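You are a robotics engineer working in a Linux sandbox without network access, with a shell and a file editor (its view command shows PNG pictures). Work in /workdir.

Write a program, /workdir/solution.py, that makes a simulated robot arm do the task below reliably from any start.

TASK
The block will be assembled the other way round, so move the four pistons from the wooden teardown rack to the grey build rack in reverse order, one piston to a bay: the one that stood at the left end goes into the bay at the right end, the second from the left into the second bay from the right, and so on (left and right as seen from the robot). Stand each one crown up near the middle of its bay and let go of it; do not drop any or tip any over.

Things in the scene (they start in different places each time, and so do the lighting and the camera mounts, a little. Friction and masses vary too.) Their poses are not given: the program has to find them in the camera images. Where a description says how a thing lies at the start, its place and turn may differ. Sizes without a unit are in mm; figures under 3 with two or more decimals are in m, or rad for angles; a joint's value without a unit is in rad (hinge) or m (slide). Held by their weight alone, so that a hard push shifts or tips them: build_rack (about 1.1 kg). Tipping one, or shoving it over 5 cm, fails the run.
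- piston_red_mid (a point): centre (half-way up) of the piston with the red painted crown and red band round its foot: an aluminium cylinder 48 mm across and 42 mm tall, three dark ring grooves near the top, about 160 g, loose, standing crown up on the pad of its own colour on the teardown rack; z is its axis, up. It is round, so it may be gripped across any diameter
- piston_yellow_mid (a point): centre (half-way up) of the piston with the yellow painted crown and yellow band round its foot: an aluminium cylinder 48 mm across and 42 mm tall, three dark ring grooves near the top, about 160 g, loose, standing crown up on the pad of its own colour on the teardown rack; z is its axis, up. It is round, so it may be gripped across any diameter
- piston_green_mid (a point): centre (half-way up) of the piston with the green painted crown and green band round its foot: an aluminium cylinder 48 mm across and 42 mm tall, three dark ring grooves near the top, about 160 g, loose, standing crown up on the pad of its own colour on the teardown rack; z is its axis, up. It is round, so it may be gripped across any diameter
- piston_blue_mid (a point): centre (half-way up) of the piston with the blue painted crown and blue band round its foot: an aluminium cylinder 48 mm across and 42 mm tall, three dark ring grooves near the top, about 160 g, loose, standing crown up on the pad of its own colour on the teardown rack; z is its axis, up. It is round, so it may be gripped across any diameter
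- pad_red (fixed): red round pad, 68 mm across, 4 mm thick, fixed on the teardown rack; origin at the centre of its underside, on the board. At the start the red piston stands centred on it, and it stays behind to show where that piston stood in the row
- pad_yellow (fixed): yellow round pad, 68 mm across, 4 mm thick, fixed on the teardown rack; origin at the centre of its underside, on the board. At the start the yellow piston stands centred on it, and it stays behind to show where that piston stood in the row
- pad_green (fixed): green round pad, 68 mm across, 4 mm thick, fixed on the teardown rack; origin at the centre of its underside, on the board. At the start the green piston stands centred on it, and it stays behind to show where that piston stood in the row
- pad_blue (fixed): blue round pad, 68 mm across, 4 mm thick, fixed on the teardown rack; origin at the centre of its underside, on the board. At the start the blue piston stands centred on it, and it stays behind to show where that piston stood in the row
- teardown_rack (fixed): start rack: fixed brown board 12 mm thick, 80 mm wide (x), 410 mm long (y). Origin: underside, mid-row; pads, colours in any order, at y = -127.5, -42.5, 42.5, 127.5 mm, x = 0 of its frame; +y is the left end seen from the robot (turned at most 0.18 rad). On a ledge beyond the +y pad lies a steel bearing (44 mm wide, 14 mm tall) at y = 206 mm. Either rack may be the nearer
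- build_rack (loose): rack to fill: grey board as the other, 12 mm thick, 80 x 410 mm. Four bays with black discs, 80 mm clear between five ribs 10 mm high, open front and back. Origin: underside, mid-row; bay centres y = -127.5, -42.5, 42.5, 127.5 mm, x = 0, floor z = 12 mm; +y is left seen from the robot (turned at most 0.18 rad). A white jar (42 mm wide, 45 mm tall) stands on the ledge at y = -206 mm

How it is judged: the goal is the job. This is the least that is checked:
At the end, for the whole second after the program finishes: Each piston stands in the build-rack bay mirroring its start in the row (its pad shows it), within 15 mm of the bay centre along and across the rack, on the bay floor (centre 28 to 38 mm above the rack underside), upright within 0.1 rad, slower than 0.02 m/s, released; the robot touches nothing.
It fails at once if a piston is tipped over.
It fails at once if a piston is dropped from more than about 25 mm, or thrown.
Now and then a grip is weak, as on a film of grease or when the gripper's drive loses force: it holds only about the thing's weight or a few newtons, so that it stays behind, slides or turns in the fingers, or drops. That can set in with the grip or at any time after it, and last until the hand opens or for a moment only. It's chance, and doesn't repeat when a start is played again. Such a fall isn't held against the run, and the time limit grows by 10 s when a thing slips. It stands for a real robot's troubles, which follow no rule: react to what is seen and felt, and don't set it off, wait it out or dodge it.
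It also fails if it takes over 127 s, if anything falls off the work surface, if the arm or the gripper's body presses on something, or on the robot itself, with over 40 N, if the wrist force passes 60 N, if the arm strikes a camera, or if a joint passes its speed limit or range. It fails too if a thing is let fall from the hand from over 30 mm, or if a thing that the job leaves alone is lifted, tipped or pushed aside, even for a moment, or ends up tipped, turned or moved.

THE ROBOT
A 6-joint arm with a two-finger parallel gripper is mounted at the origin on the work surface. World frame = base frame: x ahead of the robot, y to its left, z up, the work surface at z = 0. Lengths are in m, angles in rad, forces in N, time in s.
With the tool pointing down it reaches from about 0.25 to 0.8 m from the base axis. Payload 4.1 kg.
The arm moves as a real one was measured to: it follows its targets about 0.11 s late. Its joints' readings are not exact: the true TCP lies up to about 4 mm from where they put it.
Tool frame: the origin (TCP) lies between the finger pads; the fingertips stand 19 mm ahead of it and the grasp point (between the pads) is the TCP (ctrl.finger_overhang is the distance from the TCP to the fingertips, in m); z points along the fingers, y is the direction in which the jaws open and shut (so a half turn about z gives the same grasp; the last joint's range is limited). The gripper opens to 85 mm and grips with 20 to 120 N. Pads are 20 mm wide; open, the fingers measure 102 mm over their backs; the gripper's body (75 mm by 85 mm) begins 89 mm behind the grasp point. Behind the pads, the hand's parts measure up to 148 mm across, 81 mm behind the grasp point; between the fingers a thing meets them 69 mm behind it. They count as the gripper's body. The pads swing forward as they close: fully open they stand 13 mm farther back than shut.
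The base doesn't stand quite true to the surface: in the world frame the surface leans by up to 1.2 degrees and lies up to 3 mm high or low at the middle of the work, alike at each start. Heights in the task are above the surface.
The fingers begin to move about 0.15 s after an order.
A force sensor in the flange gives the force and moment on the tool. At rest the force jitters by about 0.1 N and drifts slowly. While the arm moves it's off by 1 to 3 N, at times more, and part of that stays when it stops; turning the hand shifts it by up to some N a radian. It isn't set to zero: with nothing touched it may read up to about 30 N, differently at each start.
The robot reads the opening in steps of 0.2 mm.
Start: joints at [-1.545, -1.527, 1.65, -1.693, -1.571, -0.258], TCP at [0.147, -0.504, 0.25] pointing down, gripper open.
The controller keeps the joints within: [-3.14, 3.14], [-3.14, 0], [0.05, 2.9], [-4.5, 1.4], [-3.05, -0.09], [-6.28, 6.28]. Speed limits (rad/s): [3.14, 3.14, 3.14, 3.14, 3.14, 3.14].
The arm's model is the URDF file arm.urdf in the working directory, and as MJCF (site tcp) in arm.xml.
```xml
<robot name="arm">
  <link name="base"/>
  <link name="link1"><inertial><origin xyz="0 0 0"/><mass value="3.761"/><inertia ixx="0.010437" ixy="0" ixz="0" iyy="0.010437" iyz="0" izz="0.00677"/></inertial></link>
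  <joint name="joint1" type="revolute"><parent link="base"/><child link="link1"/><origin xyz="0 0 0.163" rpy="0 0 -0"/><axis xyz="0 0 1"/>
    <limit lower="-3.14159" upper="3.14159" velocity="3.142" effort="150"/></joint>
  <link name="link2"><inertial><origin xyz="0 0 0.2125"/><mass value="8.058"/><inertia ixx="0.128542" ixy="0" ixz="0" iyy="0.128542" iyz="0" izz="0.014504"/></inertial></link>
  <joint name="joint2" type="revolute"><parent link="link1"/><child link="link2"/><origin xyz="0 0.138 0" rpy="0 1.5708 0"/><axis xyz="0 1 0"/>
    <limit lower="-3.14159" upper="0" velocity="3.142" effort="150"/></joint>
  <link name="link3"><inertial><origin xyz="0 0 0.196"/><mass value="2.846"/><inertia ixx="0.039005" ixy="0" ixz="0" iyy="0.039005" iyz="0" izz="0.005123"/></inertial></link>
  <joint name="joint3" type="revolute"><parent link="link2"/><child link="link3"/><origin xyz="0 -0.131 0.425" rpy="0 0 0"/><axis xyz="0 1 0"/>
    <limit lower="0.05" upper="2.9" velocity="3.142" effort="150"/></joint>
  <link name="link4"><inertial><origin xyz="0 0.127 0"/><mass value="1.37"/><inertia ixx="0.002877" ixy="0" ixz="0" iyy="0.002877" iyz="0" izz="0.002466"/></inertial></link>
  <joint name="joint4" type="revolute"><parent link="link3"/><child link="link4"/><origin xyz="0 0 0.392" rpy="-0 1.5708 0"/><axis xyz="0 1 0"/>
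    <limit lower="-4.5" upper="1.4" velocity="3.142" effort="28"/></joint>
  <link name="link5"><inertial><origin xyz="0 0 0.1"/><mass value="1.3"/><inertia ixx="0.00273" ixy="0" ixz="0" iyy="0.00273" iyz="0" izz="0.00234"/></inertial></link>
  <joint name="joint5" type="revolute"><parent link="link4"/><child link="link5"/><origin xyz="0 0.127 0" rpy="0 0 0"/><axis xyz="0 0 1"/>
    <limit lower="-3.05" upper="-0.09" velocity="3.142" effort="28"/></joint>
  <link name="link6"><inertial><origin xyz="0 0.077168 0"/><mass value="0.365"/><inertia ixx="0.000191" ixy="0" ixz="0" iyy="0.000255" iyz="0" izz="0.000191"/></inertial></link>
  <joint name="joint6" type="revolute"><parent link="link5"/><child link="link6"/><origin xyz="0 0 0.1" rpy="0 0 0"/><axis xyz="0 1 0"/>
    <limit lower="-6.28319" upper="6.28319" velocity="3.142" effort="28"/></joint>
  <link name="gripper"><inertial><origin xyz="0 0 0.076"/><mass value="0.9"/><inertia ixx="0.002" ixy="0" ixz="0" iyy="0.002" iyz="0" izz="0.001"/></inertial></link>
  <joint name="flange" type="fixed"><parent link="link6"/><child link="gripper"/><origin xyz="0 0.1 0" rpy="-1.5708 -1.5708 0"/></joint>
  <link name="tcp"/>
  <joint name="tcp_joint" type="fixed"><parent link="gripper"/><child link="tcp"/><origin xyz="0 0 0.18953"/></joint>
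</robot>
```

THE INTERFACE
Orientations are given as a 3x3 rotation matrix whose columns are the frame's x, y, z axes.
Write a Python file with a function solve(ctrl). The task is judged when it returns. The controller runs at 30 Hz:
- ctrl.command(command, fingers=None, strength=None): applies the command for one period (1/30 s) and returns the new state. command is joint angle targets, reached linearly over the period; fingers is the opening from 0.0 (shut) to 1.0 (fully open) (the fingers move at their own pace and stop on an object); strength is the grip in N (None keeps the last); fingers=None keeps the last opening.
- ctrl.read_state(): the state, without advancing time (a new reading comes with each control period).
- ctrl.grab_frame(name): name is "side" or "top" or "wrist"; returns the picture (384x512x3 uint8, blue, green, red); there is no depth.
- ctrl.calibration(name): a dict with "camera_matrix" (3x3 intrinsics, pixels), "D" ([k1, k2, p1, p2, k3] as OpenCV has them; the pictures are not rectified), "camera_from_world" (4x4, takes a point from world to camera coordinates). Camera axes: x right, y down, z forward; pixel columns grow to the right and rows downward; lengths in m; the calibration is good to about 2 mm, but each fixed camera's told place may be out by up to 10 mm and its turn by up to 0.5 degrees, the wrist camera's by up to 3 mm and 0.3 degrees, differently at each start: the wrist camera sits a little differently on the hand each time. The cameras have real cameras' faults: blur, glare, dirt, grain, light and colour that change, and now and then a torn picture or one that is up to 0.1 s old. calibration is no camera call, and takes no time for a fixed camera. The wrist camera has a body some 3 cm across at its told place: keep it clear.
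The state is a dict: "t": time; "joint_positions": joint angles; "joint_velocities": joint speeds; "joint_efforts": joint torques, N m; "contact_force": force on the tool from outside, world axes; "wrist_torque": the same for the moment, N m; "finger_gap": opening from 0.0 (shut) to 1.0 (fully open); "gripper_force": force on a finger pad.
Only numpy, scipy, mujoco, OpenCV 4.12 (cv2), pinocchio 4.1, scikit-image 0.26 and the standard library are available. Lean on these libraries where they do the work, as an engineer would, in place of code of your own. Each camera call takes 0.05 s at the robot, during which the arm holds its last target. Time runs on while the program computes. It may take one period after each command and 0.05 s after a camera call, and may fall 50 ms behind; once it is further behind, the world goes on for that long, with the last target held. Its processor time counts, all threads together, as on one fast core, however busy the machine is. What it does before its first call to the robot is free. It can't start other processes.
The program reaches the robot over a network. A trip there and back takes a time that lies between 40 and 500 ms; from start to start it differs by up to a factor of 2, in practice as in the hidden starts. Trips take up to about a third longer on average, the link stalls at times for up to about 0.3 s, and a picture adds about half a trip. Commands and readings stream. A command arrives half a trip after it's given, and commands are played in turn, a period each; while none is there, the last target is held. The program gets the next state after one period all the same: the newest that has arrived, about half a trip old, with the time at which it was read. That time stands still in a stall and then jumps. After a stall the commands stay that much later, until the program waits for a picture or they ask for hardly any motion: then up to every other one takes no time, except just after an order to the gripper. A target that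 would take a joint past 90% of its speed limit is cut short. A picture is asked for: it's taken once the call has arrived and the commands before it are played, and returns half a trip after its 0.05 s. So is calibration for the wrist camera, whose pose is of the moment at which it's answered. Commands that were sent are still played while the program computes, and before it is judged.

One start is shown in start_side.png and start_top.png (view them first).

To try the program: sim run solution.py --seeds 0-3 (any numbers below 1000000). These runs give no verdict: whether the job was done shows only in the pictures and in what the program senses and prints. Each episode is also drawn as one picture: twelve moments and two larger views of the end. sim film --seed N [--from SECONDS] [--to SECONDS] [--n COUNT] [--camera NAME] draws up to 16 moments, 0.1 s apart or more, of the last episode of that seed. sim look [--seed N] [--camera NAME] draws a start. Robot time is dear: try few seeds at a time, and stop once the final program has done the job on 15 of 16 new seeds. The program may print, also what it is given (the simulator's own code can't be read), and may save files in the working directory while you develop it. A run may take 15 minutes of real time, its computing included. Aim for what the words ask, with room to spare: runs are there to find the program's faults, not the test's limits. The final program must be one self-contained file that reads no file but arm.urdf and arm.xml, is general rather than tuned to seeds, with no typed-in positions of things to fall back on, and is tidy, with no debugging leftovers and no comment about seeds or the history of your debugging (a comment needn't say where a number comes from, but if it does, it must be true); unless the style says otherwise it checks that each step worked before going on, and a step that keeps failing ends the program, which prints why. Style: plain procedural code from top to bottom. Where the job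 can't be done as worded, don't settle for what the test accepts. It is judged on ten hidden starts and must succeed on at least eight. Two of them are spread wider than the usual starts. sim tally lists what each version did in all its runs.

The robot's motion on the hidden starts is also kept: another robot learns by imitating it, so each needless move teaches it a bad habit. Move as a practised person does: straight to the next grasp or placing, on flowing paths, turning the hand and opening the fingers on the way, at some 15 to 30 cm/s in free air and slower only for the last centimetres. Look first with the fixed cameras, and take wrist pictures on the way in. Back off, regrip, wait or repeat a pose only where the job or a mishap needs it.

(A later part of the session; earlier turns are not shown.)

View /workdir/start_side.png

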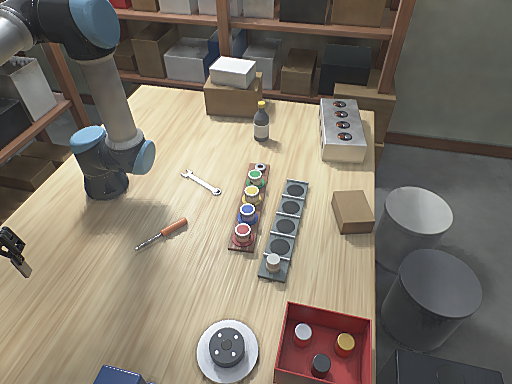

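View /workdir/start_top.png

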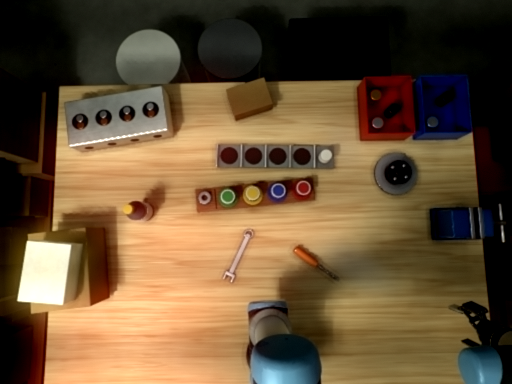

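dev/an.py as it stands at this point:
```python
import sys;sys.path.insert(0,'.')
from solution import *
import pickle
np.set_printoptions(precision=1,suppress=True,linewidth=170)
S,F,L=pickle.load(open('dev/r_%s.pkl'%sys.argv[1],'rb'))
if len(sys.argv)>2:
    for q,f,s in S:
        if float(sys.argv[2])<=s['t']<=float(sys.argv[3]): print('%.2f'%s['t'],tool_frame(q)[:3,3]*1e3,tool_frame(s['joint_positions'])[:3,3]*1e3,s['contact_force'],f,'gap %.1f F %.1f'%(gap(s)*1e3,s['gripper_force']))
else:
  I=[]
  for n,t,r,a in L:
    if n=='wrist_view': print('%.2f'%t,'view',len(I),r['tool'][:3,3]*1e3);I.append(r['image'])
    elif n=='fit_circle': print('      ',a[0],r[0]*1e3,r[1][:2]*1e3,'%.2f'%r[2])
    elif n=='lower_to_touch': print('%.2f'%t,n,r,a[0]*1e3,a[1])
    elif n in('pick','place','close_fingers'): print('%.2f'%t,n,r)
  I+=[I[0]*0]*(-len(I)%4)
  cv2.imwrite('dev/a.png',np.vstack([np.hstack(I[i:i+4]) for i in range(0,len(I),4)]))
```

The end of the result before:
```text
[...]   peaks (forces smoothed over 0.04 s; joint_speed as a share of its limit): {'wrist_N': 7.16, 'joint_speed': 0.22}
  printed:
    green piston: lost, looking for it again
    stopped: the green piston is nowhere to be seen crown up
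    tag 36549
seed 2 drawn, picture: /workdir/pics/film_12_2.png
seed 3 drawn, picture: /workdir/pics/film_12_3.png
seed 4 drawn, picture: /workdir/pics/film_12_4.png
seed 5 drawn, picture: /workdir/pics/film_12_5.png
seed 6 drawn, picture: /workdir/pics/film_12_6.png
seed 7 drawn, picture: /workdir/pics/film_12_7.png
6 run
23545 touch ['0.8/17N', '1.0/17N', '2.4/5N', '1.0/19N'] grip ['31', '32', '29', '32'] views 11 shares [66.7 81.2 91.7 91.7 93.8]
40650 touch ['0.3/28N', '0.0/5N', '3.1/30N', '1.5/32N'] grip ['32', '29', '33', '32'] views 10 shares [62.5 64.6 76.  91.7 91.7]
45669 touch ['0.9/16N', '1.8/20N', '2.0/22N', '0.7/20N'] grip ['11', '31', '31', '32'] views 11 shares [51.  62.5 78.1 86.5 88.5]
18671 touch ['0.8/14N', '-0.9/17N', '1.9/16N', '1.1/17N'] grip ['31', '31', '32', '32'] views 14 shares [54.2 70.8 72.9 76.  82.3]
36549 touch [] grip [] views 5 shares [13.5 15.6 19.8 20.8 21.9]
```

```bash
cd /workdir; python3 dev/an.py 18671 | grep -v '^    '; python3 dev/an.py 36549 4 7.2;  python3 dev/an.py 36549
```

View /workdir/dev/a.png

View /workdir/pics/film_12_5.png

View /workdir/pics/film_12_7.png

```text
4.00 view 0 [523.9 -77.8  95. ]
5.09 close_fingers True
5.09 pick done
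7.47 view 1 [707.7 225.4  68.8]
8.52 lower_to_touch done [714.  223.7  39.9] 0.006
8.93 view 2 [714.  223.7  40.8]
8.93 place done
11.07 view 3 [527.9   8.5  95.1]
12.12 close_fingers True
12.12 pick done
12.16 place bumped
13.40 view 4 [530.1   6.6  95. ]
14.14 view 5 [529.7   7.1  95.1]
15.45 close_fingers True
15.45 pick done
17.56 view 6 [708.9 139.   68.7]
18.75 lower_to_touch done [709.  138.1  40.3] 0.006
19.18 view 7 [709.  138.1  39.5]
19.18 place done
21.38 close_fingers True
21.38 pick done
21.41 place bumped
22.85 view 8 [535.4  90.1  95. ]
23.59 view 9 [534.5  91.4  95.1]
24.70 close_fingers True
24.70 pick done
26.52 view 10 [703.4  54.   68.9]
27.52 lower_to_touch done [704.5  54.2  38.4] 0.006
27.94 view 11 [704.5  54.2  40.4]
27.94 place done
30.07 close_fingers True
30.07 pick done
32.13 view 12 [697.6 -31.   70.7]
33.17 lower_to_touch done [698.6 -33.2  40.8] 0.006
33.58 view 13 [698.6 -33.2  42. ]
33.58 place done
4.03 [ 683.9 -181.7   95. ] [ 684.  -181.2   95. ] [ 2.3 -7.9  0.8] 0.9 gap 76.5 F 0.0
4.06 [ 683.8 -182.1   94.9] [ 684.  -181.3   95. ] [ 2.5 -7.8  0.7] 0.9 gap 76.5 F 0.0
4.08 [ 683.7 -182.5   94.7] [ 684.  -181.4   95. ] [ 2.3 -7.8  0.7] 0.9 gap 76.5 F 0.0
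4.12 [ 683.6 -183.    93.9] [ 684.  -181.5   95. ] [ 2.1 -8.3  0.9] 0.9 gap 76.5 F 0.0
4.16 [ 683.5 -183.5   92.5] [ 683.9 -181.7   95. ] [ 1.9 -8.3  1.1] 0.9 gap 76.5 F 0.0
4.19 [ 683.4 -183.9   90.3] [ 683.9 -182.1   94.8] [ 2.2 -8.4  1.1] 0.9 gap 76.5 F 0.0
4.22 [ 683.3 -184.1   87.1] [ 683.8 -182.4   94.5] [ 2.2 -8.4  1.1] 0.9 gap 76.5 F 0.0
4.26 [ 683.3 -184.3   83.1] [ 683.7 -182.9   93.9] [ 2.  -8.2  1.3] 0.9 gap 76.5 F 0.0
4.28 [ 683.3 -184.3   78.5] [ 683.7 -183.2   93.1] [ 2.5 -8.3  1.7] 0.9 gap 76.5 F 0.0
4.33 [ 683.3 -184.3   73.4] [ 683.6 -183.6   90.8] [ 1.7 -7.7  2.3] 0.9 gap 76.5 F 0.0
4.36 [ 683.3 -184.3   68.1] [ 683.6 -184.    88.2] [ 2.7 -7.8  2.2] 0.9 gap 76.5 F 0.0
4.39 [ 683.3 -184.3   63. ] [ 683.6 -184.2   84.9] [ 2.4 -7.8  1.7] 0.9 gap 76.5 F 0.0
4.42 [ 683.3 -184.3   58.3] [ 683.6 -184.3   80.8] [ 3.9 -9.1  2.1] 0.9 gap 76.5 F 0.0
4.46 [ 683.3 -184.3   54.3] [ 683.5 -184.3   76.2] [ 3.4 -7.3  1. ] 0.9 gap 76.5 F 0.0
4.48 [ 683.3 -184.3   51.2] [ 683.5 -184.4   72.5] [ 2.8 -8.4  0.2] 0.9 gap 76.5 F 0.0
4.53 [ 683.3 -184.3   48.9] [ 683.4 -184.3   66.4] [ 1.5 -7.4  0.9] 0.9 gap 76.5 F 0.0
4.56 [ 683.3 -184.3   47.5] [ 683.3 -184.3   61.7] [ 2.1 -8.   1.2] 0.9 gap 76.5 F 0.0
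4.59 [ 683.3 -184.3   46.8] [ 683.2 -184.3   57.5] [ 2.  -7.7  0.2] 0.0 gap 76.5 F 0.0
4.62 [ 683.3 -184.3   46.5] [ 683.1 -184.3   54. ] [ 2.  -7.6  0.7] 0.0 gap 76.5 F 0.0
4.65 [ 683.3 -184.3   46.4] [ 683.1 -184.2   51.9] [ 2.3 -7.3 -0.2] 0.0 gap 76.5 F 0.0
4.69 [ 683.3 -184.3   46.4] [ 683.1 -184.2   49.3] [ 2.4 -8.4  0.7] 0.0 gap 76.5 F 0.0
4.72 [ 683.3 -184.3   46.4] [ 683.1 -184.2   48. ] [ 2.9 -8.2  1.3] 0.0 gap 76.5 F 0.0
4.76 [ 683.3 -184.3   46.4] [ 683.1 -184.2   47.2] [ 2.  -8.4  1. ] 0.0 gap 76.5 F 0.0
4.79 [ 683.3 -184.3   46.4] [ 683.1 -184.3   46.8] [ 2.  -8.4  1.6] 0.0 gap 73.0 F 0.0
4.82 [ 683.3 -184.3   46.4] [ 683.2 -184.3   46.6] [ 2.1 -8.3  1.8] 0.0 gap 69.4 F 0.0
4.85 [ 683.3 -184.3   46.4] [ 683.2 -184.3   46.5] [ 2.4 -8.1  1.7] 0.0 gap 64.5 F 0.0
4.89 [ 683.3 -184.3   46.4] [ 683.2 -184.3   46.4] [ 2.3 -8.2  1.9] 0.0 gap 58.1 F 0.0
4.92 [ 683.3 -184.3   46.4] [ 683.3 -184.3   46.4] [ 2.4 -8.3  1.9] 0.0 gap 53.2 F 0.0
4.96 [ 683.3 -184.3   46.4] [ 683.3 -184.3   46.4] [-1.3 -8.2  4.7] 0.0 gap 48.3 F 1.5
4.99 [ 683.3 -184.3   46.4] [ 683.5 -184.4   46.9] [ 4.1 -8.2  3.4] 0.0 gap 45.7 F 32.2
5.03 [ 683.3 -184.3   46.6] [ 683.5 -184.4   46.8] [ 2.4 -7.9  4.3] None gap 45.7 F 32.6
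5.05 [ 683.3 -184.3   47.3] [ 683.5 -184.4   46.8] [ 2.1 -7.9  5. ] None gap 45.7 F 32.7
5.09 [ 683.3 -184.3   48.9] [ 683.5 -184.4   46.8] [ 2.2 -7.9  5. ] None gap 45.7 F 32.7
5.12 [ 683.3 -184.3   51.9] [ 683.5 -184.4   46.9] [ 3.  -8.1  3.2] None gap 45.7 F 32.5
5.16 [ 683.3 -184.3   56.1] [ 683.4 -184.3   47. ] [ 2.7 -8.2  0.8] None gap 45.7 F 32.4
5.19 [ 683.3 -184.3   61.2] [ 683.2 -184.3   47.5] [ 2.2 -8.4 -1.3] None gap 45.7 F 32.1
5.22 [ 683.3 -184.3   66.9] [ 683.1 -184.2   48.3] [ 2.2 -8.7 -1.7] None gap 45.7 F 32.1
5.26 [ 683.3 -184.3   72.8] [ 682.9 -184.2   51. ] [ 2.4 -8.  -1.5] None gap 45.7 F 32.1
5.29 [ 683.2 -184.2   78.6] [ 682.9 -184.1   54.3] [ 1.6 -8.8 -3. ] None gap 46.1 F 28.8
5.33 [ 682.9 -183.9   84.5] [ 682.9 -184.2   58.6] [ 1.9 -8.4 -2.2] None gap 46.4 F 19.9
5.36 [ 682.1 -182.9   90.2] [ 683.  -184.2   63.6] [ 2.6 -9.2 -2.5] None gap 46.4 F 19.7
5.38 [ 680.7 -181.1   95.4] [ 683.1 -184.2   67.7] [ 3.3 -8.5 -2. ] None gap 46.4 F 19.4
5.42 [ 678.3 -178.2   99.6] [ 683.1 -184.1   73.4] [ 3.3 -8.1 -1.4] None gap 46.4 F 18.8
5.46 [ 675.  -174.2  102.5] [ 682.7 -183.7   80.5] [ 3.6 -8.4 -0.8] None gap 46.4 F 17.9
5.49 [ 670.8 -169.1  104.2] [ 682.  -182.9   86.1] [ 2.5 -8.4 -0.9] None gap 46.4 F 16.8
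5.53 [ 665.8 -163.1  104.8] [ 680.8 -181.3   91.3] [ 3.7 -8.1  1.1] None gap 46.4 F 15.2
5.56 [ 660.4 -156.5  105. ] [ 678.8 -178.9   95.6] [ 3.  -9.2 -0.1] None gap 46.4 F 12.9
5.59 [ 654.8 -149.6  105. ] [ 676.  -175.6   99.2] [ 4.1 -9.3 -1. ] None gap 45.7 F 13.1
5.62 [ 649.1 -142.7  105. ] [ 672.5 -171.2  101.7] [ 3.9 -9.9  1. ] None gap 38.8 F 0.0
5.66 [ 644.3 -136.8  105. ] [ 668.2 -165.9  103.3] [ 3.3 -9.8  0.6] 0.9 gap 30.8 F 0.0
5.69 [ 640.1 -131.8  105. ] [ 663.4 -160.   104.1] [ 3.7 -9.1 -0. ] 0.9 gap 23.0 F 0.0
5.72 [ 636.7 -127.6  105. ] [ 658.2 -153.6  104.6] [ 1.4 -7.6  0.8] 0.9 gap 14.8 F 0.0
5.75 [ 634.  -124.3  105. ] [ 654.3 -148.8  104.8] [ 1.5 -7.7  1.4] 0.9 gap 8.7 F 0.0
5.79 [ 632.  -121.9  105. ] [ 648.1 -141.3  105. ] [ 1.2 -7.8  0.8] 0.9 gap 0.9 F 0.0
5.82 [ 630.7 -120.4  105. ] [ 644.8 -137.2  105. ] [ 0.6 -8.4  1.3] 0.9 gap 0.2 F 0.0
5.86 [ 630.2 -119.7  105. ] [ 640.  -131.3  105.1] [ 1.3 -6.9  2.4] 0.9 gap 3.6 F 0.0
5.89 [ 630.2 -119.7  105. ] [ 636.9 -127.5  105.2] [ 2.  -6.8  1.1] 0.9 gap 8.4 F 0.0
5.92 [ 630.2 -119.7  105. ] [ 634.5 -124.6  105.2] [ 1.3 -7.5  0.1] 0.9 gap 13.5 F 0.0
5.95 [ 630.2 -119.7  105. ] [ 633.1 -122.9  105.2] [ 0.5 -8.   0.3] 0.9 gap 17.1 F 0.0
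5.99 [ 630.2 -119.7  105. ] [ 631.6 -121.1  105.2] [ 2.2 -8.   1. ] 0.9 gap 23.3 F 0.0
6.03 [ 630.2 -119.7  105. ] [ 631.  -120.4  105.2] [ 2.5 -8.   1.3] 0.9 gap 28.4 F 0.0
6.06 [ 630.2 -119.7  105. ] [ 630.7 -120.   105.2] [ 2.2 -8.   0.8] 0.9 gap 33.3 F 0.0
6.08 [ 630.2 -119.7  105. ] [ 630.5 -119.9  105.2] [ 2.4 -8.3  0.9] 0.9 gap 37.2 F 0.0
6.12 [ 630.2 -119.7  105. ] [ 630.3 -119.8  105.1] [ 2.6 -8.2  0.9] 0.9 gap 43.4 F 0.0
6.16 [ 630.2 -119.7  105. ] [ 630.3 -119.7  105.1] [ 2.6 -8.2  1.1] 0.9 gap 48.3 F 0.0
6.19 [ 630.2 -119.7  105. ] [ 630.2 -119.7  105. ] [ 2.5 -8.1  0.9] 0.9 gap 53.2 F 0.0
6.22 [ 630.2 -119.7  105. ] [ 630.2 -119.7  105. ] [ 2.6 -8.1  1. ] 0.9 gap 58.3 F 0.0
6.64 [ 630.2 -119.7  105.1] [ 630.2 -119.7  105. ] [ 2.6 -8.1  1. ] 0.9 gap 76.5 F 0.0
6.67 [ 630.2 -119.7  105.8] [ 630.2 -119.7  105. ] [ 2.8 -8.2  1.2] 0.9 gap 76.5 F 0.0
6.71 [ 630.2 -119.7  107.5] [ 630.2 -119.7  105. ] [ 2.8 -7.8  1. ] 0.9 gap 76.5 F 0.0
6.74 [ 630.2 -119.7  110.3] [ 630.1 -119.7  105.1] [ 2.4 -8.5  0.7] 0.9 gap 76.5 F 0.0
6.77 [ 630.2 -119.7  114.5] [ 630.1 -119.6  105.3] [ 2.4 -8.3  0.6] 0.9 gap 76.5 F 0.0
6.81 [ 630.2 -119.7  119.5] [ 630.  -119.6  106.2] [ 2.5 -8.8  0.2] 0.9 gap 76.5 F 0.0
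6.84 [ 630.2 -119.7  125.1] [ 630.  -119.6  107.8] [ 2.8 -8.3 -0.7] 0.9 gap 76.5 F 0.0
6.88 [ 630.2 -119.7  130.9] [ 629.9 -119.6  110.4] [ 2.7 -8.7 -0.7] 0.9 gap 76.5 F 0.0
6.91 [ 630.2 -119.7  136.6] [ 629.9 -119.6  114. ] [ 2.  -8.  -0.4] 0.9 gap 76.5 F 0.0
6.93 [ 630.2 -119.7  142.4] [ 630.  -119.6  117.2] [ 1.5 -8.9 -0.6] 0.9 gap 76.5 F 0.0
6.97 [ 630.2 -119.7  148.1] [ 630.  -119.6  122.2] [ 1.5 -7.9  1. ] 0.9 gap 76.5 F 0.0
7.00 [ 630.2 -119.7  153.9] [ 630.1 -119.7  127.5] [ 2.4 -7.9 -0. ] 0.9 gap 76.5 F 0.0
7.03 [ 630.2 -119.7  159.6] [ 630.2 -119.7  133. ] [ 1.1 -6.6  0.4] 0.9 gap 76.5 F 0.0
7.07 [ 630.2 -119.7  165.4] [ 630.2 -119.7  138.7] [ 1.5 -8.2  0.5] 0.9 gap 76.5 F 0.0
7.11 [ 630.2 -119.7  171.1] [ 630.3 -119.7  145.8] [ 2.7 -7.8  0.7] 0.9 gap 76.5 F 0.0
7.14 [ 630.2 -119.7  176.9] [ 630.3 -119.7  151.6] [ 2.  -7.9  0.6] 0.9 gap 76.5 F 0.0
7.17 [ 630.2 -119.7  182.6] [ 630.3 -119.7  157.3] [ 2.1 -7.7  1.1] 0.9 gap 76.5 F 0.0
3.92 view 0 [ 684.  -181.2   95. ]
       crown [ 683.3 -184.3   61.4] [-5.7 -6.2] 0.93
       crown [694.8 -94.2  47.1] [-21.  110.1] 0.52
4.99 close_fingers True
4.99 pick done
5.86 place lost
6.36 view 1 [ 630.2 -119.7  105. ]
       crown [ 667.5 -174.8   61.6] [-5.2  5.4] 0.98
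       crown [692.9 -99.5  59.1] [ -1.5 -11. ] 0.54
       crown [ 618.5 -156.1   49.8] [ -6.4 -13.5] 0.23
       crown [608.5 -33.4  50.7] [-9.3 -8.7] 0.22
       crown [ 691.6 -117.6   55.4] [11.1 -9.7] 0.29
       crown [741.9 -75.5  50.9] [-12.    1.3] 0.14
       crown [628.  -42.2  67.6] [-48.2  19.5] 0.27
       crown [560.  -97.9  46.9] [-11.2   2.6] 0.24
6.53 view 2 [ 630.2 -119.7  105. ]
       crown [ 667.5 -174.9   62. ] [-1.2  1.9] 0.98
       crown [692.8 -99.8  59.8] [-10.6 -16.6] 0.71
       crown [ 620.6 -154.6   53.4] [-6.9 -2.5] 0.29
       crown [628.  -42.1  66.5] [-26.5  46. ] 0.27
       crown [742.2 -92.1  50.6] [  3.6 -10.8] 0.22
       crown [ 663.  -158.3   55.4] [1.8 8.1] 0.21
       crown [671.1 -85.1  49.7] [ -3.3 -10.1] 0.26
       crown [ 492.3 -242.    49.5] [-6.3  3.6] 0.52
7.73 view 3 [ 630.2 -119.7  219.9]
       crown [692.9 -99.3  62.5] [-10.6   7. ] 1.00
       crown [700.7 -12.2  61.7] [-21.1 -10.2] 0.96
       crown [ 667.2 -174.6   67.7] [ -1.3 -12.6] 0.92
       crown [ 492.5 -241.4   47.8] [ 4.9 10.8] 0.97
       crown [710.   68.2  61.4] [-5.6  0.3] 0.39
       crown [825.9 -18.6  85.1] [-22.7  -1.3] 0.16
       crown [736.7  55.9  61. ] [ 34.6 -35.5] 0.31
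       crown [557.   50.1  35.8] [ 0.1 -9.2] 0.20
8.10 view 4 [ 630.2 -119.7  220. ]
       crown [693.6 -99.   59.8] [ -7.3 -27. ] 0.98
       crown [700.8 -12.9  61.4] [-16.1  -9.6] 0.96
       crown [ 667.5 -174.7   67.2] [ 13.5 -13.7] 0.88
       crown [ 492.7 -241.6   46.2] [18.3 -2.2] 0.97
       crown [709.4  65.4  63.9] [-24.2  16. ] 0.56
       crown [745.8  75.9  37.3] [ 38.8 -45.8] 0.22
       crown [680.4 -98.2  61.1] [-4.4 -1.8] 0.26
       crown [821.  -23.1  91.4] [ -9.9 -27.5] 0.25
```

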